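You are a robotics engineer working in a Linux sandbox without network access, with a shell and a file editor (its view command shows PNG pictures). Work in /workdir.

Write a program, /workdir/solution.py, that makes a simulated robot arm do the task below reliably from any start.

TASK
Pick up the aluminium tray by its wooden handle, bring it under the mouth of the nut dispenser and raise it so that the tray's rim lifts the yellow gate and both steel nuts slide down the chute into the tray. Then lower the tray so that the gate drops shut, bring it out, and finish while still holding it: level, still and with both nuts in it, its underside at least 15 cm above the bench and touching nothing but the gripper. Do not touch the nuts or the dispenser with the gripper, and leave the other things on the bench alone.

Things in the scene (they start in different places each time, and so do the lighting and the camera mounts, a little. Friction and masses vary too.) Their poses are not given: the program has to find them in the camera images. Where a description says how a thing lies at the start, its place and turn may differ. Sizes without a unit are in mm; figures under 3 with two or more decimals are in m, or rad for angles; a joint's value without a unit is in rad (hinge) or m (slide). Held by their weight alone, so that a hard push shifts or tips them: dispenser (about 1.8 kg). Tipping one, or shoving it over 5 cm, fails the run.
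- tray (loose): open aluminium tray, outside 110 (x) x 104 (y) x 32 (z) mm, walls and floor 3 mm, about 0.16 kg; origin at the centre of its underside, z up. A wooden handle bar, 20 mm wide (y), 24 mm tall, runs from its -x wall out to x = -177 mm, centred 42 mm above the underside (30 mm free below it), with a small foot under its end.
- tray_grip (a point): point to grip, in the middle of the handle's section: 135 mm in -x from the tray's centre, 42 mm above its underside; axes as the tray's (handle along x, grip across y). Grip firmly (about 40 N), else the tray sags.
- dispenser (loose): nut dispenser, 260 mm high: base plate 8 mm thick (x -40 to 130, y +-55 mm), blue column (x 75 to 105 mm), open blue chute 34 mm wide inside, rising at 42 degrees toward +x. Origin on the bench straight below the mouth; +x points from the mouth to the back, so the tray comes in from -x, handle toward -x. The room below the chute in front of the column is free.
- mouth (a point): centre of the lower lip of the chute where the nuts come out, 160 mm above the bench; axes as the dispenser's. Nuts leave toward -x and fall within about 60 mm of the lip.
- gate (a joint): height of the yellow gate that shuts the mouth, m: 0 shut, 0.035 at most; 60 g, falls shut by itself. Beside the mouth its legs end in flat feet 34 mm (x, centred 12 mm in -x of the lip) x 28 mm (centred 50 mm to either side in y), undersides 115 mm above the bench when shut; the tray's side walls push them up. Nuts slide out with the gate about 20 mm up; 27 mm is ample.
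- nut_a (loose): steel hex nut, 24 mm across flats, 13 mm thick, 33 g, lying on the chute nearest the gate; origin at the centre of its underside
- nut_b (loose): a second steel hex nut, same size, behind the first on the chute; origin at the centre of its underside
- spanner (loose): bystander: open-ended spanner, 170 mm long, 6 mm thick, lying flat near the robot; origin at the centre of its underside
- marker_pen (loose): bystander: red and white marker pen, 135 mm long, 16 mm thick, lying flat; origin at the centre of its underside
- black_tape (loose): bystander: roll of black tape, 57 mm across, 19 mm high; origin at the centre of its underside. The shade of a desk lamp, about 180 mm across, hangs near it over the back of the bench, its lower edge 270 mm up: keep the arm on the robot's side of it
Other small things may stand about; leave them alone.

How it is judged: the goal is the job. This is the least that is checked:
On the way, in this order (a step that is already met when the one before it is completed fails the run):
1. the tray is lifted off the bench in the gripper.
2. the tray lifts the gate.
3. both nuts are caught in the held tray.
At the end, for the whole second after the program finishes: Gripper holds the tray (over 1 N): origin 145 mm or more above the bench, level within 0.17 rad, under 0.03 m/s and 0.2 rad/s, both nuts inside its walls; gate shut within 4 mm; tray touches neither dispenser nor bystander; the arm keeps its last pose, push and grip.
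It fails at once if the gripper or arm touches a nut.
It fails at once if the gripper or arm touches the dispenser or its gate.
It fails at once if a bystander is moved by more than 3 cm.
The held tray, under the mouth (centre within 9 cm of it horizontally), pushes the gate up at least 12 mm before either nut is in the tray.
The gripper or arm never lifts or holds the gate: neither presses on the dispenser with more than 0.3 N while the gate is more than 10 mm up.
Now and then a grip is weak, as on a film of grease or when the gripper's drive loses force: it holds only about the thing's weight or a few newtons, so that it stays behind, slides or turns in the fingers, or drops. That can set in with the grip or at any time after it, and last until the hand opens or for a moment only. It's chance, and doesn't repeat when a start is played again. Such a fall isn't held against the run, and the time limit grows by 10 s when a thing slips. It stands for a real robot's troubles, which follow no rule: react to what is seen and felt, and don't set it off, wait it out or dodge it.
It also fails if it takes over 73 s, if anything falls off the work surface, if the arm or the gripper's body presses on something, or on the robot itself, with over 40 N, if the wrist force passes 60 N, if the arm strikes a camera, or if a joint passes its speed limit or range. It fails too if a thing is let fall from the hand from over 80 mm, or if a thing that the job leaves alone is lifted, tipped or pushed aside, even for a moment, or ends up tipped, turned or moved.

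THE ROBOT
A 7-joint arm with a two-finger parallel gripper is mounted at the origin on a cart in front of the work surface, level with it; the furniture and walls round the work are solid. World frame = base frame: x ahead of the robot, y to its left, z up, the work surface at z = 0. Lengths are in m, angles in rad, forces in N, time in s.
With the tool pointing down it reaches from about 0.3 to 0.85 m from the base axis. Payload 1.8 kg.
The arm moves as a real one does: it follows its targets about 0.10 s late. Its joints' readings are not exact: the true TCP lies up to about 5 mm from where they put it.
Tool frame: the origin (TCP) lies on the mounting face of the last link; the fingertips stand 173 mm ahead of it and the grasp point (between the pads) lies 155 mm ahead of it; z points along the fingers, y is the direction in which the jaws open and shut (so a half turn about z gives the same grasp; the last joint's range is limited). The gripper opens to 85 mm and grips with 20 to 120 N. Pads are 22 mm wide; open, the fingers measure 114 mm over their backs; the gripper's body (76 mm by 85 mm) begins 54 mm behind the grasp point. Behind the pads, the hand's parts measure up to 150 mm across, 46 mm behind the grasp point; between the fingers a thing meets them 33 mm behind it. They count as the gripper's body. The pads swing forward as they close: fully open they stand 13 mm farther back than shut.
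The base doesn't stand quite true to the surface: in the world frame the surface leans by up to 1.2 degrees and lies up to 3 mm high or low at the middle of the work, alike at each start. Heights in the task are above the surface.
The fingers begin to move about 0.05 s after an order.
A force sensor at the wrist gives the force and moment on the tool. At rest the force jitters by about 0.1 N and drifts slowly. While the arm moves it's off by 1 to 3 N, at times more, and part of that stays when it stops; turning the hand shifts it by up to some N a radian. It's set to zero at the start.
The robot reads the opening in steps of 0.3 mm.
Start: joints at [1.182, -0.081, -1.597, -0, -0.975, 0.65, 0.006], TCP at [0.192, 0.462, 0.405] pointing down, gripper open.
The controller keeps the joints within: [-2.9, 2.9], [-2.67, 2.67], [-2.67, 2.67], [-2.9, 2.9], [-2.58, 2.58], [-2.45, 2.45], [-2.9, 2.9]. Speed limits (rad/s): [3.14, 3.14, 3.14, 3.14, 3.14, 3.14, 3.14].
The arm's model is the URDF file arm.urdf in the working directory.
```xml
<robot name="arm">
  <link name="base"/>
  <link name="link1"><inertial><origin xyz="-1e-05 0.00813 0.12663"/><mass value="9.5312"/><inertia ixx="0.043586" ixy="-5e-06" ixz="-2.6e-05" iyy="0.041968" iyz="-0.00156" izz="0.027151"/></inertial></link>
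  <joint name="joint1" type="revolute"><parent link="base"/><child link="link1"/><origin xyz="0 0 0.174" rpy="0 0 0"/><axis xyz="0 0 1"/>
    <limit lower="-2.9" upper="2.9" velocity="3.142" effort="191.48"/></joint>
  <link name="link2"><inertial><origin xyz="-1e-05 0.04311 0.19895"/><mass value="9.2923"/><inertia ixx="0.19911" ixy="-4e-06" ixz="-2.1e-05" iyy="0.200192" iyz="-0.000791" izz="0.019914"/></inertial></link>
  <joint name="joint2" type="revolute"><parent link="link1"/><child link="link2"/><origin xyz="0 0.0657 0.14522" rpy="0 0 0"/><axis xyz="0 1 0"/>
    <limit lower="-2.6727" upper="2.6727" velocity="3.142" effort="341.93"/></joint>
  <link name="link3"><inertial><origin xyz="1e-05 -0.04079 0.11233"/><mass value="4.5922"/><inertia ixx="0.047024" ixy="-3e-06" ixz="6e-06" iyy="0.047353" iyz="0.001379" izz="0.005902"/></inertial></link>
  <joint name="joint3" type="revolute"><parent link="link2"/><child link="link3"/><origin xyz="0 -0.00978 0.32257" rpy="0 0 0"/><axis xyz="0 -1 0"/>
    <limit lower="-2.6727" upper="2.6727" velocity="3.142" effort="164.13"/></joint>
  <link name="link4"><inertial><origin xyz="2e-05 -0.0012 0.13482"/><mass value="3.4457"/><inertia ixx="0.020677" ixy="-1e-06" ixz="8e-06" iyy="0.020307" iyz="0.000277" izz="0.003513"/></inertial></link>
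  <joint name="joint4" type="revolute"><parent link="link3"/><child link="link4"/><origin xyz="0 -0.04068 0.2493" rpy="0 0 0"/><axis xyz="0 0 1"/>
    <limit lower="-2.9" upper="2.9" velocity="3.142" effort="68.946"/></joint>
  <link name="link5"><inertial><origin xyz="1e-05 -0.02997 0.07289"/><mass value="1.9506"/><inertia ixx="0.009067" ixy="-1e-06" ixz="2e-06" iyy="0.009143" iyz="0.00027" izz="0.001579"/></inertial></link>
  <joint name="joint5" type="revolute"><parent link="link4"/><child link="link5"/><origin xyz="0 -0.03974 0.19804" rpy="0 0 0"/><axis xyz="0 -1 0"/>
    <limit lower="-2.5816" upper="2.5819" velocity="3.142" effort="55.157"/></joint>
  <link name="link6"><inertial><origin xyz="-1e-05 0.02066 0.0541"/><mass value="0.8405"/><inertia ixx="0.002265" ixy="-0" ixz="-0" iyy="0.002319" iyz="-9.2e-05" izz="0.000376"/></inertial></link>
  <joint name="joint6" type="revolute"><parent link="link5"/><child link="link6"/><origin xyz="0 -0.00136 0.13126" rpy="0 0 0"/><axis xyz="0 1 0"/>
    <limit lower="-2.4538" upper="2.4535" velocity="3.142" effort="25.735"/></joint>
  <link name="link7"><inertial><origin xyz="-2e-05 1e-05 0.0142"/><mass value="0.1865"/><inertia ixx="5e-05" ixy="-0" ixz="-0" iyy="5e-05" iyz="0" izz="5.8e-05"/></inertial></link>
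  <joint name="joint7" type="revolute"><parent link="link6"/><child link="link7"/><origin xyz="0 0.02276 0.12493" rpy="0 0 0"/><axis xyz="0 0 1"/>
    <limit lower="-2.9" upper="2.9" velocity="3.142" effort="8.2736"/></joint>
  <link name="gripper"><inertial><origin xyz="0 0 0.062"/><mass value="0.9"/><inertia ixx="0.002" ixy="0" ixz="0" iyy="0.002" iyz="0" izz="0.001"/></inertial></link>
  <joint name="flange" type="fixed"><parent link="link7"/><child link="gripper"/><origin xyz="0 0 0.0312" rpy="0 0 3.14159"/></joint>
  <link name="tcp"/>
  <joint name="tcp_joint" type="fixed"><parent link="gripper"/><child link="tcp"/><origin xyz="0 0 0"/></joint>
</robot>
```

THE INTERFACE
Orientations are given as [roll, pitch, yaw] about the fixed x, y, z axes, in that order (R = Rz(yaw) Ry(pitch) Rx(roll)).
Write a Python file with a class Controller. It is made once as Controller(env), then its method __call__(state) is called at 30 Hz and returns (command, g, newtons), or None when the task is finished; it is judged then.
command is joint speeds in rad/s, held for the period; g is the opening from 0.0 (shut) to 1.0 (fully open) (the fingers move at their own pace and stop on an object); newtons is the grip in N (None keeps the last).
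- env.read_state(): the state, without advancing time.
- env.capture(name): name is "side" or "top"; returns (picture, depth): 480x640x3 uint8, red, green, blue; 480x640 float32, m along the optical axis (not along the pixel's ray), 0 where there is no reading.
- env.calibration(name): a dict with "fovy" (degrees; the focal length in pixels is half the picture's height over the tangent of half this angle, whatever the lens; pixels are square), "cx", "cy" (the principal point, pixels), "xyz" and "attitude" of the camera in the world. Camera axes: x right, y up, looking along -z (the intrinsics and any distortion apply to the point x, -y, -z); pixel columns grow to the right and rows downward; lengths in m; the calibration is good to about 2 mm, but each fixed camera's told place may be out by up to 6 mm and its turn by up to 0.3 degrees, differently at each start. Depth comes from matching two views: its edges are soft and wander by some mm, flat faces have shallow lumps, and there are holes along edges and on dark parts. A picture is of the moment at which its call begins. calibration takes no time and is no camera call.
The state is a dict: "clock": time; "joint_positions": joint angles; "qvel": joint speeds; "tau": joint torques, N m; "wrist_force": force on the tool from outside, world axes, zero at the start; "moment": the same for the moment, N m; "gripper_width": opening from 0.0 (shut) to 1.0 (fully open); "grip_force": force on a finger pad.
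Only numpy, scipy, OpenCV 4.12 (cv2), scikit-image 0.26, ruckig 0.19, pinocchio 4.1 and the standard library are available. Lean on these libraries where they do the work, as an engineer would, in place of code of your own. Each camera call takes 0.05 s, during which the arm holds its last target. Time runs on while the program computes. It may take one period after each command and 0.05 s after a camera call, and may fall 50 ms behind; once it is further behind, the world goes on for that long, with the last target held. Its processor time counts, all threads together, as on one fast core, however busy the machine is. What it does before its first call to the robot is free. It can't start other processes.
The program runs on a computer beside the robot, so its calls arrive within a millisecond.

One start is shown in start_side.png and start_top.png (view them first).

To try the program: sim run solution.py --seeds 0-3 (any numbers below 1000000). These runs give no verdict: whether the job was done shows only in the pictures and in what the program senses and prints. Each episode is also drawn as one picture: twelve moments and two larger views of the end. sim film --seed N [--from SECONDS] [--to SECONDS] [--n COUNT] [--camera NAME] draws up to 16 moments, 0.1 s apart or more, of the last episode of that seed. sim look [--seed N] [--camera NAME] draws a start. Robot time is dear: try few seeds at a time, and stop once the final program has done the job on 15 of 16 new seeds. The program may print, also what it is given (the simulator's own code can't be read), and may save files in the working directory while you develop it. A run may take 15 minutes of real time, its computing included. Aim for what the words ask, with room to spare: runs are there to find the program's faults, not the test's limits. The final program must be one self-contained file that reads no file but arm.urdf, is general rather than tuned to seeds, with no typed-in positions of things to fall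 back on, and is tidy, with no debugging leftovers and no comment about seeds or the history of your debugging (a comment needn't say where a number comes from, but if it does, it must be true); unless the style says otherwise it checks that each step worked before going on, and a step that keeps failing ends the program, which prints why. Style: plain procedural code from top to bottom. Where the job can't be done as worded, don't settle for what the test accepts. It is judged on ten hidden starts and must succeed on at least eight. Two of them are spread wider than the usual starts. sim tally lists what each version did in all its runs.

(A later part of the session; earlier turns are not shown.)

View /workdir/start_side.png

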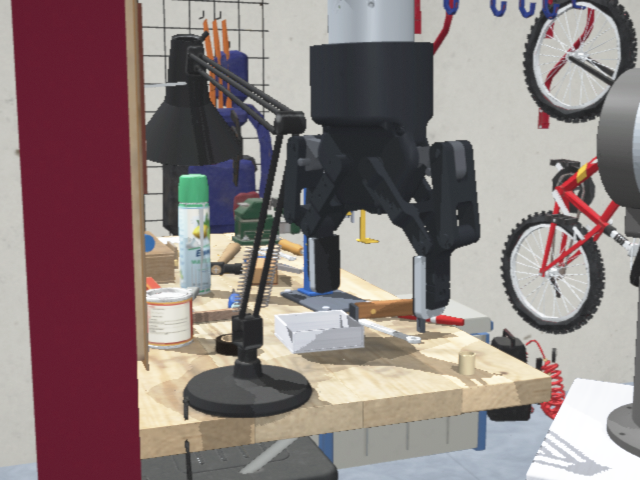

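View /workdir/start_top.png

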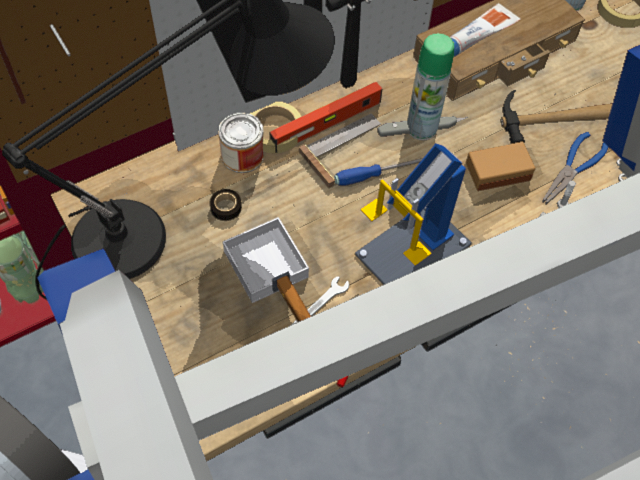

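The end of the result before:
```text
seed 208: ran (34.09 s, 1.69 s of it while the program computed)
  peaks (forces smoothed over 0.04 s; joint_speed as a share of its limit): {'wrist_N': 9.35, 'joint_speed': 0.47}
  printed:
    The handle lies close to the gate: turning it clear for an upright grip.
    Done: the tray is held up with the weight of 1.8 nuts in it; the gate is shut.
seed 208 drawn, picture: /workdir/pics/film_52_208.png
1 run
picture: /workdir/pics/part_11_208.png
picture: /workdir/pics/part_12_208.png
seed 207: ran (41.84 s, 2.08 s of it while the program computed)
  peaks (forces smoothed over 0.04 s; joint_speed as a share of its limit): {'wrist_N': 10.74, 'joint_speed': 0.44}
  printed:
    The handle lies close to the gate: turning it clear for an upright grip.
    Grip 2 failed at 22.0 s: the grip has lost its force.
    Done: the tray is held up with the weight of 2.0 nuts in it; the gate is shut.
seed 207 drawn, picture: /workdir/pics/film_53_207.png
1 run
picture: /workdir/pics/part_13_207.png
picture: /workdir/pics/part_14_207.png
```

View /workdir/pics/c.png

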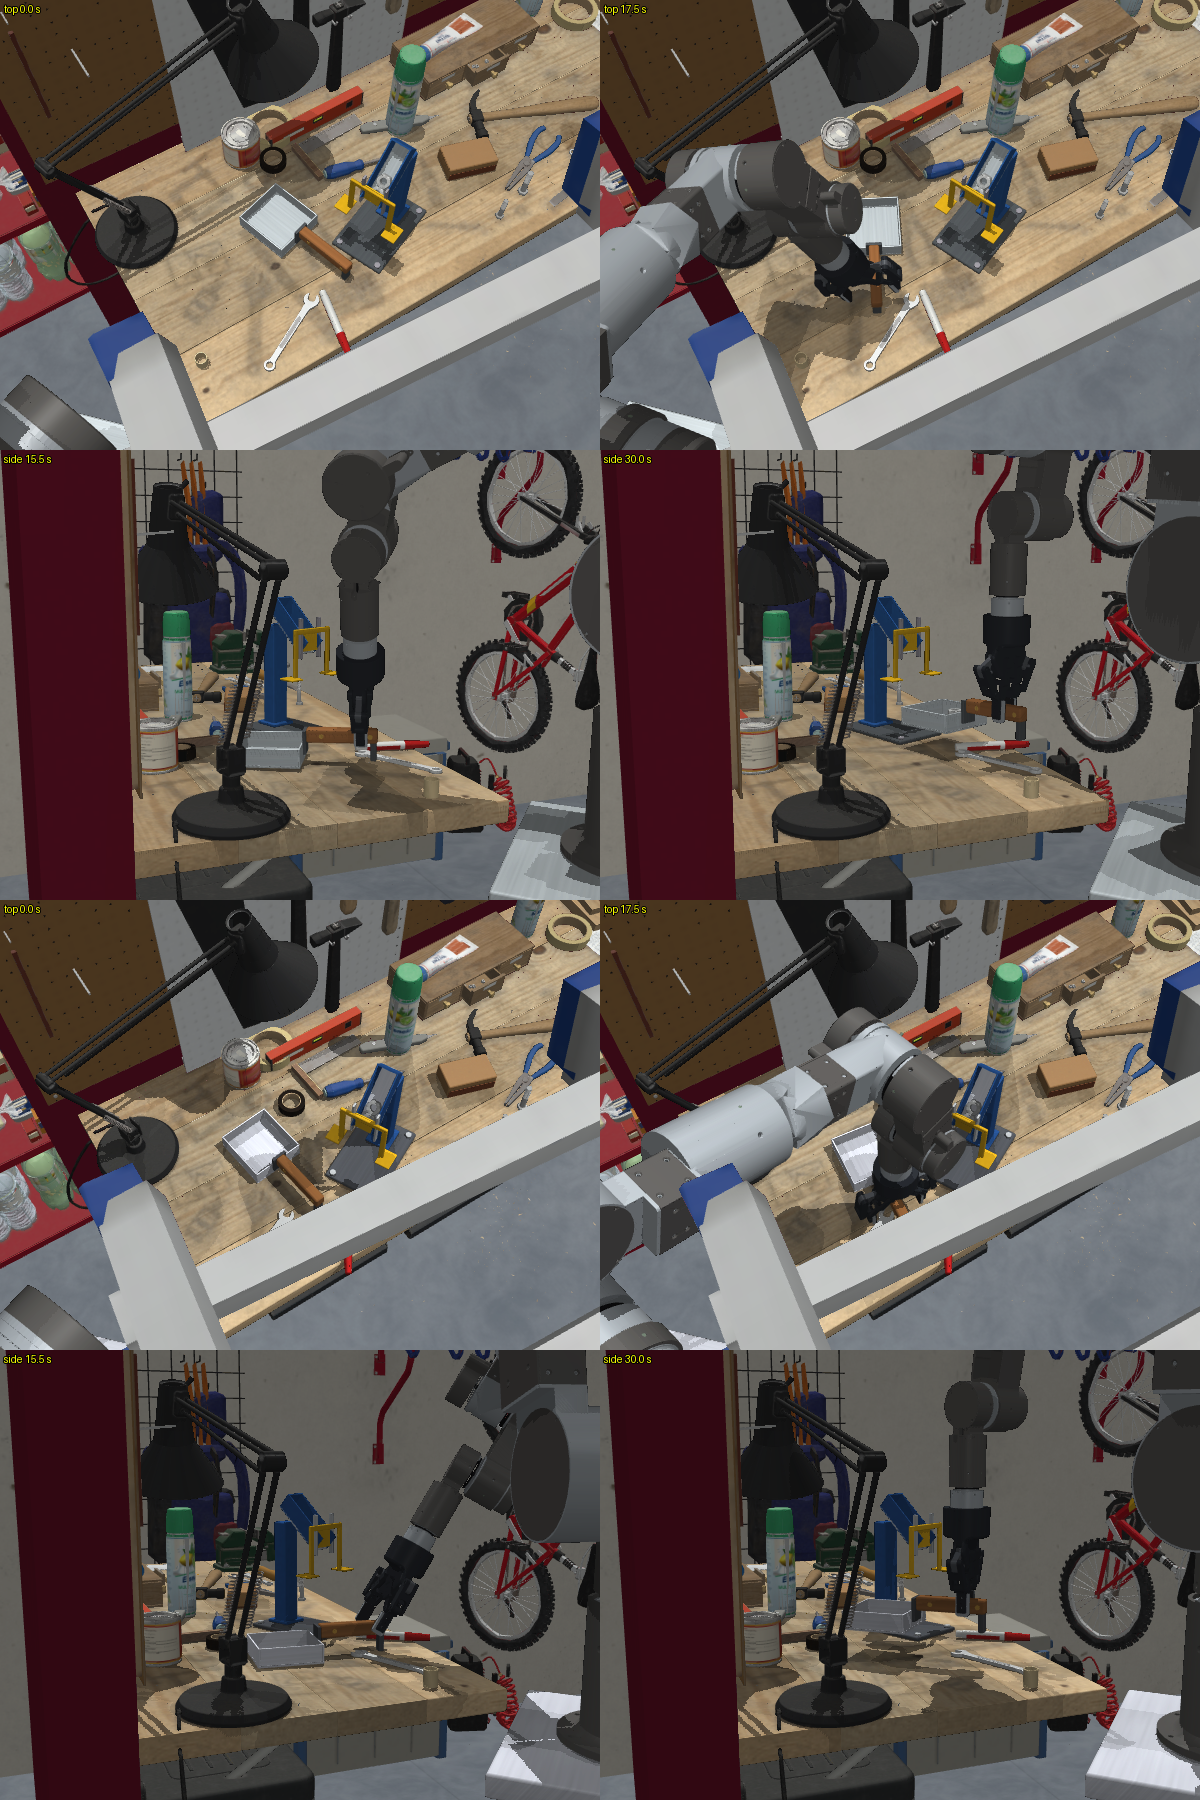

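```bash
cd /workdir && md5sum solution.py && sim run solution.py --seeds 300-303 2>&1 | tail -60
```

```bash
cd /workdir && cat solution.py | sed -n 1,430p; cat ends.py
```

```bash
cd /workdir && cat solution.py | sed -n '431,$p'
```

```text
21a3957a0a265913ef30065ced9cba4f  solution.py
seed 300: ran (25.18 s, 1.12 s of it while the program computed)
  peaks (forces smoothed over 0.04 s; joint_speed as a share of its limit): {'wrist_N': 4.1, 'joint_speed': 0.44}
  printed:
    Done: the tray is held up with the weight of 2.1 nuts in it; the gate is shut.
seed 301: ran (24.75 s, 0.95 s of it while the program computed)
  peaks (forces smoothed over 0.04 s; joint_speed as a share of its limit): {'wrist_N': 4.14, 'joint_speed': 0.44}
  printed:
    Done: the tray is held up with the weight of 2.2 nuts in it; the gate is shut.
seed 302: ran (25.53 s, 1.07 s of it while the program computed)
  peaks (forces smoothed over 0.04 s; joint_speed as a share of its limit): {'wrist_N': 4.12, 'joint_speed': 0.44}
  printed:
    Done: the tray is held up with the weight of 2.1 nuts in it; the gate is shut.
seed 303: ran (23.91 s, 1.11 s of it while the program computed)
  peaks (forces smoothed over 0.04 s; joint_speed as a share of its limit): {'wrist_N': 3.86, 'joint_speed': 0.44}
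  printed:
    Done: the tray is held up with the weight of 1.8 nuts in it; the gate is shut.
seed 300 drawn, picture: /workdir/pics/film_57_300.png
seed 301 drawn, picture: /workdir/pics/film_57_301.png
seed 302 drawn, picture: /workdir/pics/film_57_302.png
seed 303 drawn, picture: /workdir/pics/film_57_303.png
4 run
```

```text
"""Catch two nuts from a gated dispenser in a hand-held tray.

The tray and the dispenser are found by fitting box models to colour outlines
and depth. The held tray is measured again in front of the dispenser, so that
the errors of the cameras and the arm cancel. The wrist sensor weighs the nuts
and watches the grip; a tray that slips is set down and picked up anew.

Poses are 4x4 matrices. The "hand" frame sits between the pads and has the axes
of a properly held tray: x along the handle towards the tray, z up. Functions
that take robot time are generators which yield one command per period.
"""
from collections import deque
from itertools import product
from types import SimpleNamespace

import cv2
import numpy as np
import pinocchio as pin
from scipy import ndimage

cv2.setNumThreads(1)

DT = 1 / 30
LAG = 3                     # periods by which the arm trails its targets
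TRAVEL_RADIUS = 0.33        # the empty hand swings close to the base and high, clear of the lamp
TRAVEL_HEIGHT = 0.41
ASIDE_BEARING = 0.2         # there the arm is out of both cameras' way
CARRY_HEIGHT = 0.05         # heights of the tray's underside above the bench
READY_HEIGHT = 0.068
FINAL_HEIGHT = 0.175
TOUCH_HEIGHT = 0.083        # here the rim meets the feet of the shut gate
GATE_LIFT = 0.029
OUTSIDE_X = -0.115          # the tray's centre in the dispenser's frame
UNDER_X = -0.03
GRIP_FORCE = 42             # much more makes the last joint chatter
WEAK_GRIP = 0.55 * GRIP_FORCE
FORCE_LIMIT = 18
MIN_WIDTH, MAX_WIDTH = 0.15, 0.4    # openings that mean the handle is between the pads
AMPLE_ROOM = 0.022          # clearance for the hand that covers the errors of camera and arm
LEAN_BACK, LEAN_ASIDE = 0.55, 0.4   # how far the hand may lean to reach a handle next to the gate
NUT_WEIGHT = 0.033 * 9.81
NUT_LEVER = 0.11            # typical distance from the pads to a caught nut
TILT_MOMENT = 0.8           # N m per rad by which tilting the hand shifts the wrist's reading
FAR = 9.0                   # stands in for a missing depth
MAX_GRIPS = 6
MAX_RAISES = 3


class Failure(Exception):
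    """A step cannot be done; the program ends."""


class Slip(Exception):
    """The tray is not held properly."""


# ---------------------------------------------------------------- geometry

def pose(x=0.0, y=0.0, z=0.0, roll=0.0, pitch=0.0, yaw=0.0):
    T = np.eye(4)
    T[:3, :3] = pin.rpy.rpyToMatrix(roll, pitch, yaw)
    T[:3, 3] = x, y, z
    return T


def apply(T, points):
    return points @ T[:3, :3].T + T[:3, 3]


def inv(T):
    return np.linalg.inv(T)


def heading(T):
    return np.arctan2(T[1, 0], T[0, 0])


def bearing(T):
    return np.arctan2(T[1, 3], T[0, 3])


def wrap(angle):
    return (angle + np.pi) % (2 * np.pi) - np.pi


def between(a, b, s):
    T = np.eye(4)
    T[:3, :3] = a[:3, :3] @ pin.exp3(s * pin.log3(a[:3, :3].T @ b[:3, :3]))
    T[:3, 3] = a[:3, 3] + s * (b[:3, 3] - a[:3, 3])
    return T


def height_of(plane, points):
    """Height above the bench, whose plane is z = plane . (x, y, 1)."""
    return points[..., 2] - points[..., :2] @ plane[:2] - plane[2]


def on_bench(plane, x, y, yaw, height=0.0):
    """The pose of a thing that is level with the bench."""
    return pose(x, y, plane @ [x, y, 1] + height, plane[1], -plane[0]) @ pose(yaw=yaw)


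# ---------------------------------------------------------------- models

def box(colour, x, y, z, frame=np.eye(4)):
    """A model part, from its extents in mm."""
    low, high = np.array([x, y, z]).T / 1000
    return SimpleNamespace(colour=colour, half=(high - low) / 2, T=frame @ pose(*(low + high) / 2))


def placed(parts, T):
    return [SimpleNamespace(colour=part.colour, half=part.half, T=T @ part.T) for part in parts]


def distance_to(parts, T, points):
    """Each point's distance from a model, negative inside."""
    gaps = np.array([abs(apply(inv(T @ part.T), points)) - part.half for part in parts])
    return (np.linalg.norm(np.maximum(gaps, 0), axis=2) + np.minimum(gaps.max(2), 0)).min(0)


def scatter(parts, count):
    """Points spread through a model's parts."""
    rng = np.random.default_rng(0)
    area = np.array([np.prod(np.sort(part.half)[1:]) for part in parts])
    return np.array([apply(parts[i].T, rng.uniform(-1, 1, 3) * parts[i].half)
                     for i in rng.choice(len(parts), count, p=area / area.sum())])


PLAIN, GREY, BROWN, YELLOW, BLUE = range(5)     # PLAIN parts only hide what lies behind them

TRAY = [box(GREY, (-55, 55), (-52, 52), (0, 3)),
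        box(GREY, (-55, 55), (49, 52), (0, 32)),
        box(GREY, (-55, 55), (-52, -49), (0, 32)),
        box(GREY, (52, 55), (-52, 52), (0, 32)),
        box(GREY, (-55, -52), (-52, 52), (0, 32)),
        box(GREY, (-60, -55), (-15, 15), (14, 54)),
        box(GREY, (-173, -165), (-7, 7), (0, 30)),
        box(BROWN, (-176, -60), (-9.5, 9.5), (31, 53.5))]
GRIP = pose(-0.135, 0, 0.044)       # the hand in the tray's frame

CHUTE = pose(z=0.160, pitch=-np.radians(42))
STAND = [box(GREY, (-40, 130), (-55, 55), (0, 8)),
         box(BLUE, (75, 105), (-16, 16), (8, 208)),
         box(BLUE, (67, 113), (-27, 27), (8, 14)),
         box(GREY, (0, 112), (-17, 17), (-3, 0), CHUTE),
         box(BLUE, (0, 115), (17, 20), (-3, 30), CHUTE),
         box(BLUE, (0, 115), (-20, -17), (-3, 30), CHUTE),
         box(BLUE, (112, 115), (-20, 20), (-3, 30), CHUTE)]
GATE = [box(YELLOW, (-29, 5), (36, 64), (115, 118)),
        box(YELLOW, (-29, 5), (-64, -36), (115, 118)),
        box(YELLOW, (-16, -8), (38, 44), (118, 208)),
        box(YELLOW, (-16, -8), (-44, -38), (118, 208)),
        box(YELLOW, (-16, -8), (-44, 44), (202, 208)),
        box(YELLOW, (-9, -5), (-16, 16), (162, 206))]
DISPENSER = STAND + GATE

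FINGERS = [box(PLAIN, (-15, 15), (10, 28), (-22, 60)),
           box(PLAIN, (-15, 15), (-28, -10), (-22, 60))]
HAND = [box(PLAIN, (-14, 14), (-57, 57), (-8, 30)),
        box(PLAIN, (-22, 22), (-75, 75), (30, 110)),
        box(PLAIN, (-38, 38), (-43, 43), (54, 155)),
        box(PLAIN, (-48, 48), (-48, 48), (155, 420))]


# ---------------------------------------------------------------- pictures

def make_camera(env, name):
    """A camera with x right, y down, z forward, and one ray per pixel."""
    calibration = env.calibration(name)
    focal = 240 / np.tan(np.radians(calibration["fovy"]) / 2)
    centre = np.array([calibration["cx"], calibration["cy"]])
    rows, cols = np.mgrid[:480, :640]
    rays = np.dstack([(cols - centre[0]) / focal, (rows - centre[1]) / focal, np.ones((480, 640))])
    T = pose(*calibration["xyz"], *calibration["attitude"]) @ pose(roll=np.pi)
    return SimpleNamespace(name=name, T=T, focal=focal, centre=centre, rays=np.float32(rays), wood=None)


def project(camera, points):
    """World points to pixel (column, row) and depth."""
    p = (points - camera.T[:3, 3]) @ camera.T[:3, :3]
    return p[..., :2] / p[..., 2:] * camera.focal + camera.centre, p[..., 2]


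def cloud(camera, depth):
    return apply(camera.T, camera.rays * depth[..., None])


def photograph(env, camera, frames):
    """Mean picture and depth of several frames."""
    picture = np.zeros((480, 640, 3), np.float32)
    depth = np.zeros((480, 640), np.float32)
    count = np.zeros((480, 640), np.float32)
    for _ in range(frames):
        rgb, z = env.capture(camera.name)
        picture += rgb
        depth += z
        count += z > 0
    return picture / frames, np.where(count > frames / 2, depth / np.maximum(count, 1), 0)


def chroma(picture):
    """Log colour ratios red/green and green/blue, which shadows hardly change."""
    log = np.log(picture + 2)
    return log[..., :2] - log[..., 1:]


def find_bench(camera, picture, depth):
    """Fit the bench's plane and note the colour of its wood.

    The bench's height is known better than the camera's, so the camera is
    shifted to put the middle of the bench at z = 0.
    """
    points = cloud(camera, depth)[::3, ::3]
    near = (depth[::3, ::3] > 0) & (abs(points[..., 2]) < 0.035) & (np.linalg.norm(points, axis=2) < 0.9)
    points, colours = points[near], chroma(picture[::3, ::3])[near]
    if len(points) < 500:
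        raise Failure(f"the {camera.name} camera does not see the bench")
    plane = np.array([0, 0, np.median(points[:, 2])])
    for band in (0.012, 0.007, 0.004, 0.003, 0.003):
        flat = abs(height_of(plane, points)) < band
        plane = np.linalg.lstsq(np.c_[points[flat, :2], np.ones(flat.sum())], points[flat, 2], rcond=None)[0]
    offset = points[flat, 2].mean()
    camera.T[2, 3] -= offset
    camera.wood = np.median(colours[flat], axis=0)
    return plane - [0, 0, offset]


def make_view(camera, picture, depth):
    """Label each pixel by colour, with thresholds scaled to how the bench looks in this light."""
    red, green = chroma(picture).transpose(2, 0, 1)
    labels = np.zeros(depth.shape, np.uint8)
    labels[red + green < 0.45 * camera.wood.sum()] = GREY
    labels[(red > max(0.2, camera.wood[0] + 0.09)) & (green > 0.65 * red)] = BROWN
    labels[(green > max(0.3, 2 * camera.wood[1])) & (green > np.where(red < 0.25, 1.8, 2.4) * red)] = YELLOW
    labels[(green < -0.18) & (red < 0.02)] = BLUE
    # Dark things give no depth; they are taken to stand in front of whatever is sought.
    dark = (picture.max(2) < 60) & (labels != BLUE)
    nearest = cv2.erode(np.float32(np.where(depth > 0, depth, np.where(dark, 0, FAR))), np.ones((7, 7)))
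    return SimpleNamespace(camera=camera, depth=depth, labels=labels, nearest=nearest)


def look(robot):
    return [make_view(camera, *photograph(robot.env, camera, 2)) for camera in robot.cameras]


# ---------------------------------------------------------------- model fitting

def render(camera, parts, T):
    """Ray-cast a model: the image window, and in it colour labels, depth and part numbers."""
    signs = np.array([[x, y, z] for x in (-1, 1) for y in (-1, 1) for z in (-1, 1)])
    corners = [project(camera, apply(T @ part.T, signs * part.half))[0] for part in parts]
    low = np.clip(np.min(corners, axis=(0, 1)).astype(int) - 14, 0, [630, 470])
    high = np.clip(np.max(corners, axis=(0, 1)).astype(int) + 15, low + 10, [640, 480])
    window = np.s_[low[1]:high[1], low[0]:high[0]]
    rays = camera.rays[window]
    depth = np.full(rays.shape[:2], FAR, np.float32)
    labels = np.zeros(rays.shape[:2], np.uint8)
    numbers = np.zeros(rays.shape[:2], np.uint8)
    for number, (part, pixels) in enumerate(zip(parts, corners), 1):
        a = np.maximum(pixels.min(0).astype(int) - low, 0)
        b = np.maximum(pixels.max(0).astype(int) + 2 - low, 0)
        patch = np.s_[a[1]:b[1], a[0]:b[0]]
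        eye = inv(T @ part.T) @ camera.T
        direction = rays[patch] @ eye[:3, :3].T + 1e-12
        middle, reach = -eye[:3, 3] / direction, part.half / abs(direction)
        enter, leave = (middle - reach).max(-1), (middle + reach).min(-1)
        hit = (enter < leave) & (enter < depth[patch])
        depth[patch][hit], labels[patch][hit], numbers[patch][hit] = enter[hit], part.colour, number
    return window, labels, depth, numbers


def signed_distance(mask):
    """Pixels from a mask's outline, negative inside."""
    inside, outside = (cv2.distanceTransform(np.uint8(m), cv2.DIST_L2, 5) for m in (mask, ~mask))
    return np.clip(np.where(mask, 0.5 - inside, outside - 0.5), -50, 50)


def compare(view, parts, T):
    """Set what a view should show of a model against what it does show.

    Returns a function from poses near T to residuals (outlines in pixels, depth
    in units of 4 mm), and per colour the counts of the model's pixels, of those
    in sight, and of those that agree with the picture.
    """
    camera = view.camera
    window, labels, depth, numbers = render(camera, parts, T)
    corner = np.array([window[1].start, window[0].start])
    measured, observed = view.depth[window], view.labels[window]
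    seen = (labels > 0) & (view.nearest[window] > cv2.erode(depth, np.ones((11, 11))) - 0.03)
    local = apply(inv(T) @ camera.T, camera.rays[window] * depth[..., None])
    cross = cv2.getStructuringElement(cv2.MORPH_CROSS, (3, 3))
    outlines = []
    for colour in np.unique(labels[seen]):
        beside = cv2.erode(np.where(labels == colour, np.inf, depth), cross)
        edge = (labels == colour) & seen & (beside <= FAR) & (beside > depth - 0.004)
        outlines.append((local[edge], signed_distance(observed == colour)))
    flat = cv2.morphologyEx(numbers, cv2.MORPH_GRADIENT, np.ones((9, 9))) == 0
    flat &= seen & (measured > 0)
    flat_points, flat_depth = local[flat][::12], measured[flat][::12]

    def residuals(T):
        r = [ndimage.map_coordinates(field, (project(camera, apply(T, points))[0] - corner).T[::-1],
                                     order=1, mode="nearest") + 0.5 for points, field in outlines]
        return np.concatenate(r + [(project(camera, apply(T, flat_points))[1] - flat_depth) / 0.004])

    agree = seen & (observed == labels) & ((view.nearest[window] < depth + 0.03) | (measured == 0))
    return residuals, np.array([np.bincount(labels[m], minlength=5) for m in (labels > 0, seen, agree)])


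def agreement(comparisons):
    """The share of the model in sight that is as expected, averaged over its colours.

    A colour that is hardly in sight is weak evidence, and tends to a share of 0.4.
    """
    present, seen, agree = sum(counts for _, counts in comparisons)
    return np.mean(((agree + 16) / (seen + 40))[present > 0]) if present.any() else 0.0


def fit(views, parts, place, spread, starts=None):
    """Fit the parameters of place(parameters) -> pose to the views.

    spread is how far each parameter is expected to lie from the best of the
    starts. Returns the parameters, the pose and the agreement.
    """
    def compare_all(x):
        return [compare(view, parts, place(x)) for view in views]

    spread = np.array(spread, float)
    start = np.zeros(len(spread))
    if starts is not None:
        start = np.array(max(starts, key=lambda x: agreement(compare_all(x))), float)
    x = start
    for outlier in (9, 5, 3, 2, 1.5):
        comparisons = compare_all(x)

        def residuals(x):
            T = place(x)
            return np.concatenate([function(T) for function, _ in comparisons])

        for _ in range(4):
            r = residuals(x)
            J = np.stack([(residuals(x + d) - r) / 0.05 for d in np.diag(spread) * 0.05], 1)
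            weighted = J.T * 0.3 * np.maximum(1 - (r / outlier) ** 2, 0) ** 2
            x = x - spread * np.linalg.solve(weighted @ J + np.eye(len(x)), weighted @ r + (x - start) / spread)
    return x, place(x), agreement(compare_all(x))


def search(views, plane, parts, colour, heights):
    """Rough poses of a model standing on the bench, best first.

    Every heading is tried around each patch that has the given colour and lies
    within the given heights.
    """
    samples = {c: scatter([part for part in parts if part.colour == c], 40) for c in {p.colour for p in parts}}
    steps = np.arange(-0.048, 0.049, 0.008)
    shifts = np.array([[x, y, 0] for x in steps for y in steps])
    middles, maps = [], []
    for view in views:
        points = cloud(view.camera, view.depth)
        height = height_of(plane, points)
        mask = (view.labels == colour) & (view.depth > 0) & (height > heights[0]) & (height < heights[1])
        mask &= np.linalg.norm(points, axis=2) < 0.95
        count, patches = cv2.connectedComponents(cv2.dilate(np.uint8(mask), np.ones((9, 9))))
        sizes = np.bincount(patches[mask], minlength=count)
        middles += [np.median(points[mask & (patches == k)], axis=0) for k in np.argsort(-sizes)[:3] if sizes[k] > 25]
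        maps.append({c: cv2.GaussianBlur(np.float32(view.labels == c), (0, 0), 2.5) for c in samples})

    def scores(T):
        total = 1.0
        for c, points in samples.items():
            hits, sight = 0.0, 4.0
            for view, blurred in zip(views, maps):
                pixels, depth = project(view.camera, apply(T, points) + shifts[:, None])
                cols, rows = np.clip(pixels + 0.5, 0, [639, 479]).astype(int).transpose(2, 0, 1)
                gap = view.nearest[rows, cols] - depth
                hits = hits + (blurred[c][rows, cols] * (gap > -0.12) * ((gap < 0.03) | (gap > FAR / 2))).sum(1)
                sight = sight + np.where(gap > -0.12, 1, 0.25).sum(1)
            total = total * (hits / sight + 0.05)
        return total

    found = []
    for middle in middles:
        yaws = np.radians(np.arange(-180, 180, 7.5))
        spots = [middle - apply(pose(yaw=yaw), samples[colour].mean(0)) for yaw in yaws]
        table = np.array([scores(on_bench(plane, *spot[:2], yaw)) for spot, yaw in zip(spots, yaws)])
        i, k = np.unravel_index(table.argmax(), table.shape)
        found.append((table[i, k], on_bench(plane, *(spots[i] + shifts[k])[:2], yaws[i])))
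    return [T for _, T in sorted(found, key=lambda item: -item[0])]


def fit_standing(views, parts, guess):
    _, T, match = fit(views, parts, lambda p: guess @ pose(p[0], p[1], yaw=p[2]), (0.015, 0.015, 0.15))
    return T, match


def find_dispenser(views, plane):
    for guess in search(views, plane, DISPENSER, YELLOW, (0.09, 0.23))[:2]:
        T, match = fit_standing(views, DISPENSER, guess)
        if match > 0.65:
            return T
    return None


def fit_lying_tray(views, guess):
    """The tray's pose near a guess: flat on the bench, or partly on something low."""
    flat, flat_match = fit_standing(views, TRAY, guess)
    _, tilted, tilted_match = fit(views, TRAY, lambda p: flat @ pose(*p), (0.01, 0.01, 0.008, 0.05, 0.06, 0.1))
    T, match = (tilted, tilted_match) if tilted_match > flat_match + 0.03 else (flat, flat_match)
    return T if match > 0.74 else None


def find_tray(views, plane):
    for guess in search(views, plane, TRAY, BROWN, (0.025, 0.085))[:2]:
        T = fit_lying_tray(views, guess)
        if T is not None:
            return T
    return None


def find_obstacles(view, plane, tray, dispenser):
    """Points on everything tall enough to be in the way, the tray left out."""
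    smooth = cv2.morphologyEx(view.depth, cv2.MORPH_GRADIENT, np.ones((5, 5))) < 0.025
    points = cloud(view.camera, view.depth)[smooth & (view.depth > 0)]
    points = points[(height_of(plane, points) > 0.025) & (points[:, 2] < 0.6)]
    points = np.unique(np.round(points[::3] / 0.008), axis=0) * 0.008
    points = points[np.linalg.norm((points - (tray[:3, 3] + dispenser[:3, 3]) / 2)[:, :2], axis=1) < 0.38]
    keep = (distance_to(TRAY, tray, points) > 0.025) & (distance_to(DISPENSER, dispenser, points) > 0.05)
    return np.vstack([points[keep], apply(dispenser, scatter(GATE, 150)), apply(dispenser, scatter(STAND[1:], 250))])


import cv2,numpy as np,glob,sys,os
T=[]
for s in range(int(sys.argv[1]),int(sys.argv[2])+1):
    a=cv2.imread(max(glob.glob(f'pics/film_*_{s}.png'),key=os.path.getmtime))[675:]
    t=cv2.resize(np.hstack([a[130:350,200:440],a[120:340,820:1080]]),None,fx=1.9,fy=1.9,interpolation=cv2.INTER_CUBIC)
    T.append(cv2.putText(t,str(s),(5,25),0,.8,(0,255,0),2))
cv2.imwrite('pics/a.png',np.vstack([np.hstack(T[i:i+2]) for i in range(0,len(T),2)]))
```

```text
def find_litter(view, plane, tray):
    """Spots on the bench around the tray that are not bare wood."""
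    points = cloud(view.camera, view.depth)
    height = height_of(plane, points)
    covered = (view.depth > 0) & (abs(height) < 0.025) & ((view.labels != PLAIN) | (height > 0.012))
    points = points[covered & (np.linalg.norm(points - tray[:3, 3], axis=2) < 0.25)][::2]
    points[:, 2] -= height_of(plane, points)
    return points[distance_to(TRAY, tray, points) > 0.012]


def find_bench_outline(views, plane):
    """The convex outline of the bare wood that the views show."""
    spots = []
    for view in views:
        points = cloud(view.camera, view.depth)
        wood = (view.labels == PLAIN) & (view.depth > 0) & (abs(height_of(plane, points)) < 0.008)
        spots.append(points[cv2.erode(np.uint8(wood), np.ones((5, 5))) > 0][:, :2])
    return cv2.convexHull(np.float32(np.vstack(spots)))


def measure_gate(robot, views):
    """How far the gate is up."""
    (lift,), _, match = fit(views, GATE, lambda p: robot.dispenser @ pose(z=p[0]), (0.006,),
                            starts=np.arange(0, 0.036, 0.007)[:, None])
    return lift if match > 0.4 else None


def measure_grip(robot, views):
    """Update where the hand is in the tray's frame; a tray well out of place has slipped."""
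    hand = hand_pose(robot, robot.state["joint_positions"])
    _, tray, match = fit(views, TRAY + placed(FINGERS, GRIP @ pose(robot.grip_shift)),
                         lambda p: hand @ pose(*p[:3], pitch=p[3]) @ inv(robot.grip), (0.007, 0.007, 0.004, 0.04),
                         starts=[(0, 0, 0, pitch) for pitch in (0, 0.08, 0.16, 0.24)])
    grip = inv(tray) @ hand
    if match < 0.55 or abs(grip[0, 2]) > 0.16:
        raise Slip("the tray has turned or slid in the fingers")
    robot.grip = grip


# ---------------------------------------------------------------- arm

POSTURE = np.array([0, 0, -1.6, 0, 0, 0.2, 0])
POSTURE_WEIGHT = np.array([0, 0, 0.15, 1, 0, 1, 0])


def tool_to_hand(robot):
    return pose(z=0.155, roll=np.pi, yaw=np.pi * robot.half_turn)


def hand_pose(robot, q=None):
    """The hand's pose at the joint angles q, by default the commanded ones."""
    pin.framesForwardKinematics(robot.model, robot.data, robot.q if q is None else q)
    return robot.data.oMf[robot.tcp].homogeneous @ tool_to_hand(robot)


def solve_ik(robot, hand):
    """Joint angles next to the commanded ones; the spare freedom drifts towards POSTURE."""
    goal, q = hand @ inv(tool_to_hand(robot)), robot.q
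    for iteration in range(4):
        J = pin.computeFrameJacobian(robot.model, robot.data, q, robot.tcp, pin.LOCAL_WORLD_ALIGNED)
        pin.framesForwardKinematics(robot.model, robot.data, q)
        now = robot.data.oMf[robot.tcp]
        error = np.r_[goal[:3, 3] - now.translation, pin.log3(goal[:3, :3] @ now.rotation.T)]
        inverse = J.T @ inv(J @ J.T + 1e-5 * np.eye(6))
        if iteration == 0:
            drift = (np.eye(7) - inverse @ J) @ (POSTURE_WEIGHT * (POSTURE - q))
            q = q + drift * min(0.04, 6 * np.linalg.norm(error))
        q = q + inverse @ error
    if np.any(abs(q) > robot.model.upperPositionLimit - 0.04) or np.max(abs(q - robot.q)) > 2.5 * DT:
        raise Failure("the next pose is out of the arm's reach")
    return q


def load(robot, periods):
    """Mean force on the hand over the last periods, and its pitching moment about the usual grip."""
    wrench = np.mean(list(robot.wrenches)[-periods:], axis=0) - robot.empty_wrench
    force, moment = wrench @ hand_pose(robot)[:3, :3]
    return force, moment[1] - robot.grip_shift * force[2]


def check_grip(robot):
    """Raise Slip if the fingers or the wrist sensor show that the tray is getting away."""
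    if robot.state["gripper_width"] < MIN_WIDTH:
        raise Slip("the fingers are empty")
    if robot.state["grip_force"] < WEAK_GRIP:
        raise Slip("the grip has lost its force")
    # The sensor drifts, so a low moment counts only if it came suddenly.
    now, lately = load(robot, 5)[1], load(robot, 30)[1]
    if now < -0.01 or now < min(0.05, lately - 0.07):
        raise Slip("the hand no longer bears the tray's weight")


def tick(robot, q):
    """Command one period towards the joint angles q."""
    speeds = (q - robot.q) / DT + 1.5 * (robot.past[0] - robot.state["joint_positions"])
    robot.q = q
    robot.past.append(q)
    yield np.clip(speeds, -2.7, 2.7), robot.opening, GRIP_FORCE
    tilt = np.cross(hand_pose(robot, robot.state["joint_positions"])[:3, 2], [0, 0, 1])
    robot.wrenches.append([robot.state["wrist_force"], robot.state["moment"] - TILT_MOMENT * tilt])
    if robot.carrying:
        check_grip(robot)


def wait(robot, seconds):
    for _ in range(round(seconds / DT)):
        yield from tick(robot, robot.q)


def follow(robot, path, seconds):
    """Follow path(0..1) -> hand pose smoothly; back off and give up on meeting resistance."""
    steps = round(seconds / DT)
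    for s in np.arange(1, steps + 1) / steps:
        yield from tick(robot, solve_ik(robot, path(s ** 3 * (10 - 15 * s + 6 * s * s))))
        if np.linalg.norm(load(robot, 2)[0]) > FORCE_LIMIT:
            for q in list(robot.past)[-2::-1]:
                yield from tick(robot, q)
            if robot.carrying:
                raise Slip("the tray struck something")
            raise Failure("the arm ran into something")


def span(a, b):
    """The length of a move, with tilt counted at the wrist's distance and turn at the tray's."""
    change = inv(a) @ b
    return np.linalg.norm(np.r_[change[:3, 3], pin.log3(change[:3, :3]) * [0.35, 0.35, 0.17]])


def move(robot, goal, speed):
    start = hand_pose(robot)
    yield from follow(robot, lambda s: between(start, goal, s), 0.35 + span(start, goal) / speed)


def wrist_angle(robot, hand):
    """About where the last joint stands with the upright hand at a pose."""
    now = hand_pose(robot)
    return wrap(robot.q[6] + bearing(hand) - bearing(now) - heading(hand) + heading(now))


def clearance(robot, parts, hand):
    return distance_to(parts, hand, robot.obstacles).min()


def travel_pose(hand):
    """The hand drawn in towards the base and raised."""
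    return pose(yaw=bearing(hand)) @ pose(TRAVEL_RADIUS, 0, TRAVEL_HEIGHT, yaw=heading(hand) - bearing(hand))


def hover_pose(robot, hand):
    """The roomiest stop straight back from a low pose, on the way to or from the travel pose."""
    def room(hover):
        return min(clearance(robot, HAND, between(hover, end, s))
                   for end in (travel_pose(hand), hand) for s in (0, 0.15, 0.3, 0.5, 0.75))

    hovers = [hand @ pose(z=max(z - hand[2, 3], 0)) for z in (0.27, 0.2, 0.13)]
    return max(hovers, key=lambda hover: min(room(hover), 0.04))


def swing(robot, sweep, turn):
    """Swing the retracted hand about the base, turning the last joint meanwhile."""
    start = hand_pose(robot)
    yield from follow(robot, lambda s: pose(yaw=s * sweep) @ start @ pose(yaw=-s * turn),
                      0.4 + max(abs(sweep), abs(turn)) / 0.9)


def under(robot, height):
    """The hand's pose with the tray under the mouth."""
    return robot.dispenser @ pose(UNDER_X, 0, height) @ robot.grip


def outside(robot, height):
    """The hand's pose with the tray in front of the dispenser."""
    return robot.dispenser @ pose(OUTSIDE_X, robot.outside_y, height) @ robot.grip


# ---------------------------------------------------------------- steps of the job

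def survey(robot):
    """Find the bench, the dispenser and the tray, and bring the two cameras into agreement."""
    top, side = robot.cameras
    for _ in range(3):
        shot = photograph(robot.env, top, 4)
        robot.plane = find_bench(top, *shot)
        top_view = make_view(top, *shot)
        robot.dispenser = find_dispenser([top_view], robot.plane)
        if robot.dispenser is not None:
            break
    else:
        raise Failure("cannot find the dispenser")
    tray = find_tray([top_view], robot.plane)

    yield from move(robot, travel_pose(hand_pose(robot)), 0.25)     # out of the side camera's way
    yield from wait(robot, 0.2)
    shot = photograph(robot.env, side, 4)
    find_bench(side, *shot)
    scene = placed(DISPENSER, robot.dispenser) + ([] if tray is None else placed(TRAY, tray))
    shift, _, match = fit([make_view(side, *shot)], scene, lambda p: pose(*p), (0.01, 0.01, 0.004),
                          starts=np.outer(np.linspace(-0.028, 0.028, 9), side.T[:3, 0]))
    if match < 0.5:
        raise Failure("the two cameras disagree about the scene")
    side.T[:3, 3] -= shift

    if tray is None:
        tray = search_for_tray(robot)
    robot.obstacles = find_obstacles(top_view, robot.plane, tray, robot.dispenser)
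    robot.litter = find_litter(top_view, robot.plane, tray)
    robot.outside_y = choose_waiting_place(robot, find_bench_outline([top_view, make_view(side, *shot)], robot.plane))
    return tray


def choose_waiting_place(robot, outline):
    """How far to one side the tray waits: with room for the hand, and its handle over the bench."""
    def merit(y):
        tray = robot.dispenser @ pose(OUTSIDE_X, y, CARRY_HEIGHT)
        on_wood = cv2.pointPolygonTest(outline, apply(tray, np.array([-0.177, 0, 0]))[:2].tolist(), True)
        room = min(clearance(robot, HAND, tray @ GRIP), clearance(robot, TRAY, tray) + 0.03)
        return min(on_wood, 0.04) + 3 * min(room, 0.06) - 0.1 * abs(y)

    return max(np.linspace(-0.08, 0.08, 9), key=merit)


def search_for_tray(robot):
    for _ in range(3):
        tray = find_tray(look(robot), robot.plane)
        if tray is not None:
            return tray
    raise Failure("cannot find the tray standing upright on the bench")


def room_to_grip(robot, hand):
    return min(clearance(robot, HAND, hand @ pose(z=z)) for z in (0, 0.04, 0.08, 0.12))


def grip_pose(robot, tray):
    """The hand at the handle: square at the usual grip, or shifted and leaning as room requires."""
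    def hand_at(x, y, aside, back):
        point = apply(tray, GRIP[:3, 3] + [x, y, 0.01 * abs(aside)])
        level = on_bench(robot.plane, *point[:2], heading(tray), max(height_of(robot.plane, point), GRIP[2, 3]))
        return level @ pose(roll=(inv(level) @ tray)[2, 1] + aside) @ pose(pitch=-back)

    def merit(choice):
        return min(room_to_grip(robot, hand_at(*choice)), AMPLE_ROOM) - np.abs(choice) @ [0.1, 0.4, 0.018, 0.012]

    hand = hand_at(0, 0, 0, 0)
    if room_to_grip(robot, hand) < AMPLE_ROOM:
        choices = product((0, 0.02, 0.04, -0.015), (0, 0.01, -0.01), (0, LEAN_ASIDE, -LEAN_ASIDE), (0, LEAN_BACK))
        hand = hand_at(*max(choices, key=merit))
    if room_to_grip(robot, hand) < 0.003:
        raise Failure("there is no room for the hand at the handle")
    return hand


def reach_over(robot, tray):
    """Bring the retracted hand above the handle, turned so that the last joint stays in range."""
    hand = grip_pose(robot, tray)
    at_tray = wrist_angle(robot, hand)
    at_dispenser = wrist_angle(robot, robot.dispenser @ pose(OUTSIDE_X) @ GRIP)
    if abs(wrap(at_tray + wrap(at_dispenser - at_tray) / 2)) > np.pi / 2:
        robot.half_turn = not robot.half_turn
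    yield from swing(robot, bearing(hand) - bearing(hand_pose(robot)), wrist_angle(robot, hand) - robot.q[6])
    yield from move(robot, hover_pose(robot, hand), 0.25)


def weigh(robot):
    """The hand's load at rest, in nuts. Only weighings at much the same pose can be compared."""
    yield from wait(robot, 0.8)
    force, moment = load(robot, 12)
    return (0.3 * -force[2] + 0.7 * moment / NUT_LEVER) / NUT_WEIGHT


def pick_up(robot, tray):
    """Grip the handle, lift the tray off the bench and weigh what is in it."""
    hand = grip_pose(robot, tray)
    robot.grip = inv(tray) @ hand
    robot.grip[1, 3] = 0            # the jaws centre the handle
    robot.grip_shift = robot.grip[0, 3] - GRIP[0, 3]
    yield from move(robot, hand, 0.16)
    yield from wait(robot, 0.4)
    robot.empty_wrench = np.mean(list(robot.wrenches)[-6:], axis=0)
    for opening in np.r_[np.linspace(1, MIN_WIDTH, 22), np.zeros(9)]:
        robot.opening = opening
        yield from tick(robot, robot.q)
    if not MIN_WIDTH < robot.state["gripper_width"] < MAX_WIDTH:
        raise Slip("the fingers did not close on the handle")
    if robot.state["grip_force"] < WEAK_GRIP:
        raise Slip("the grip is weak")
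    yield from move(robot, hand @ pose(z=CARRY_HEIGHT), 0.1)
    weight = yield from weigh(robot)
    if load(robot, 6)[1] < 0.045:
        raise Slip("the tray did not come up with the hand")
    if robot.raises == 0:
        robot.tray_weight = weight
    robot.nuts = weight - robot.tray_weight
    robot.carrying = True


def turn_handle_clear(robot):
    """Turn the held tray about its centre to where an upright hand has room, over bare wood if possible."""
    tray = hand_pose(robot) @ inv(robot.grip)
    lying = on_bench(robot.plane, *tray[:2, 3], heading(tray))

    def merit(turn):
        turned = lying @ pose(yaw=turn)
        room = min(room_to_grip(robot, turned @ GRIP), clearance(robot, TRAY, turned) + 0.02, 0.028)
        on_the_way = min(clearance(robot, HAND, tray @ pose(yaw=turn * s) @ robot.grip) for s in (0.3, 0.6, 1))
        bare = distance_to(TRAY, turned, robot.litter).min(initial=0.02)
        return 2 * room + 2 * min(on_the_way, AMPLE_ROOM) + 0.5 * bare - 0.005 * abs(turn)

    turn = max(np.linspace(-0.8, 0.8, 21), key=merit)
    yield from follow(robot, lambda s: tray @ pose(yaw=turn * s) @ robot.grip, 0.6 + 1.5 * abs(turn))


def carry_to_dispenser(robot):
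    """Take the tray to the front of the dispenser along the roomiest of a few curves."""
    start, goal = hand_pose(robot), outside(robot, CARRY_HEIGHT)
    parts = HAND + placed([box(PLAIN, (-177, 55), (-12, 12), (0, 54)), box(PLAIN, (-60, 55), (-52, 52), (0, 32))],
                          inv(robot.grip))

    def curve(bulge):
        return lambda s: pose(*bulge * 4 * s * (1 - s)) @ between(start, goal, s)

    def room(bulge):
        return np.array([clearance(robot, parts, curve(bulge)(s)) for s in np.linspace(0.2, 1, 12) ** 2])

    best = np.zeros(2)
    if room(best).min() < 0.03:
        bulges = [best] + [size * np.array([np.cos(a), np.sin(a)]) for size in (0.04, 0.08)
                           for a in np.arange(8) * np.pi / 4]
        best = min(bulges, key=lambda b: np.maximum(0.03 - room(b), 0).sum() + 0.05 * np.linalg.norm(b))
        if room(best).min() < 0:
            raise Failure("there is no clear way to the dispenser")
    yield from follow(robot, curve(best), 0.35 + (span(start, goal) + np.linalg.norm(best)) / 0.15)
    yield from wait(robot, 0.3)


def lift_gate(robot):
    """Raise the tray until the gate is seen to be well open, and let the nuts run out.

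    The nuts start to slide early, so the stroke is brisk: the gate is wide open
    before they land. Their impact tips the tray a little, which is made up for.
    """
    height = TOUCH_HEIGHT + GATE_LIFT
    for _ in range(3):
        yield from move(robot, under(robot, height), 0.25)
        yield from wait(robot, 0.5)
        views = look(robot)
        lift = measure_gate(robot, views)
        if lift is None or lift < 0.012:
            measure_grip(robot, views)      # a slip may be the cause
            return
        if lift > 0.024:
            return
        height += GATE_LIFT - 0.002 - lift


def catch_nuts(robot):
    """Go in, lift the gate, lower it, weigh the catch and come out."""
    yield from move(robot, under(robot, READY_HEIGHT), 0.1)
    before = yield from weigh(robot)
    robot.raises += 1
    yield from lift_gate(robot)
    yield from move(robot, under(robot, READY_HEIGHT), 0.07)
    robot.nuts += (yield from weigh(robot)) - before
    yield from move(robot, outside(robot, CARRY_HEIGHT), 0.1)
    yield from wait(robot, 0.2)


def inspect(robot):
    """In front of the dispenser: measure the grip and say what is still wrong, if anything."""
    views = look(robot)
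    measure_grip(robot, views)
    if robot.nuts < 1.35:
        return f"the tray holds the weight of only {robot.nuts:.1f} nuts"
    lift = measure_gate(robot, views)
    if lift is None or lift > 0.004:
        return "the gate is not seen to be shut"
    return None


def is_still(robot):
    """Watch the joints for a moment."""
    speeds = []
    for _ in range(6):
        yield from tick(robot, robot.q)
        speeds.append(robot.state["qvel"])
    speeds = np.abs(speeds)
    return speeds[:, :6].max() < 0.03 and speeds[:, 6].max() < 0.12


def present(robot):
    """Hold the tray high, level and still in front of the dispenser."""
    for _ in range(3):
        yield from move(robot, outside(robot, FINAL_HEIGHT), 0.12)
        yield from wait(robot, 0.3)
        measure_grip(robot, look(robot))
        tray = inv(robot.dispenser) @ hand_pose(robot) @ inv(robot.grip)
        if tray[2, 3] > FINAL_HEIGHT - 0.01 and abs(tray[2, 0]) < 0.05 and (yield from is_still(robot)):
            return
    raise Failure("the tray does not come to rest level")


def set_down(robot):
    """Lower whatever is still in the fingers until it rests on something, and let go."""
    robot.carrying = False
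    yield from wait(robot, 0.3)
    hand, speed = hand_pose(robot), 0.0
    while robot.state["gripper_width"] > MIN_WIDTH:
        gap = height_of(robot.plane, hand[:3, 3]) - GRIP[2, 3]
        if gap < 0.003 or load(robot, 2)[0][2] > 7:
            break
        speed = min(speed + 0.01, 0.12, 0.018 + 2 * max(gap - 0.035, 0))
        hand = pose(z=-speed * DT) @ hand
        yield from tick(robot, solve_ik(robot, hand))
    robot.opening = 1.0
    yield from wait(robot, 0.8)


def find_tray_again(robot):
    """Find the tray after letting go, and leave the hand around or above its handle."""
    hand = hand_pose(robot)
    tray = fit_lying_tray(look(robot), on_bench(robot.plane, *(hand @ inv(robot.grip))[:2, 3], heading(hand)))
    if tray is not None:
        offset = inv(hand) @ tray @ GRIP
        if abs(offset[0, 3]) < 0.05 and abs(offset[1, 3]) < 0.018 and abs(heading(offset)) < 0.2:
            return tray
    yield from move(robot, hover_pose(robot, hand), 0.22)
    yield from move(robot, travel_pose(hand), 0.25)
    yield from swing(robot, ASIDE_BEARING - bearing(hand), 0.0)
    yield from wait(robot, 0.2)
    tray = search_for_tray(robot)
    dispenser, match = fit_standing(look(robot), DISPENSER, robot.dispenser)
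    if match > 0.65:
        robot.dispenser = dispenser
    yield from reach_over(robot, tray)
    return tray


def fetch_nuts(robot):
    """With the tray in hand, do the rest of the job."""
    yield from carry_to_dispenser(robot)
    problem = inspect(robot)
    while problem and robot.raises < MAX_RAISES:
        if robot.raises:
            print(f"Lifting the gate again: {problem}.")
        yield from catch_nuts(robot)
        problem = inspect(robot)
    yield from present(robot)
    if problem:
        raise Failure(f"after lifting the gate {robot.raises} times, {problem}")


def do_job(robot):
    tray = yield from survey(robot)
    yield from reach_over(robot, tray)
    for grips in range(1, MAX_GRIPS + 1):
        try:
            yield from pick_up(robot, tray)
            if robot.grip[2, 2] > np.cos(0.3):      # the hand is square to the tray
                yield from fetch_nuts(robot)
                return
            print("The handle lies close to the gate: turning it clear for an upright grip.")
            yield from turn_handle_clear(robot)
        except Slip as slip:
            print(f"Grip {grips} failed at {robot.state['clock']:.1f} s: {slip}.")
        yield from set_down(robot)
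        if grips < MAX_GRIPS:
            tray = yield from find_tray_again(robot)
    raise Failure(f"none of {MAX_GRIPS} grips held the tray as needed")


def run(robot):
    try:
        yield from do_job(robot)
        print(f"Done: the tray is held up with the weight of {robot.nuts:.1f} nuts in it; the gate is shut.")
    except Failure as failure:
        print(f"Stopped: {failure}.")


class Controller:
    def __init__(self, env):
        model = pin.buildModelFromUrdf("arm.urdf")
        q = np.array(env.read_state()["joint_positions"])
        self.robot = SimpleNamespace(
            env=env, cameras=[make_camera(env, "top"), make_camera(env, "side")], state=None,
            model=model, data=model.createData(), tcp=model.getFrameId("tcp"),
            q=q, past=deque([q], LAG + 1), half_turn=False, opening=1.0,
            wrenches=deque(maxlen=30), empty_wrench=np.zeros((2, 3)),
            plane=None, dispenser=None, obstacles=None, litter=None, outside_y=0.0,
            grip=GRIP, grip_shift=0.0, carrying=False, tray_weight=None, nuts=0.0, raises=0)
        self.steps = run(self.robot)

    def __call__(self, state):
        self.robot.state = state
        return next(self.steps, None)
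```

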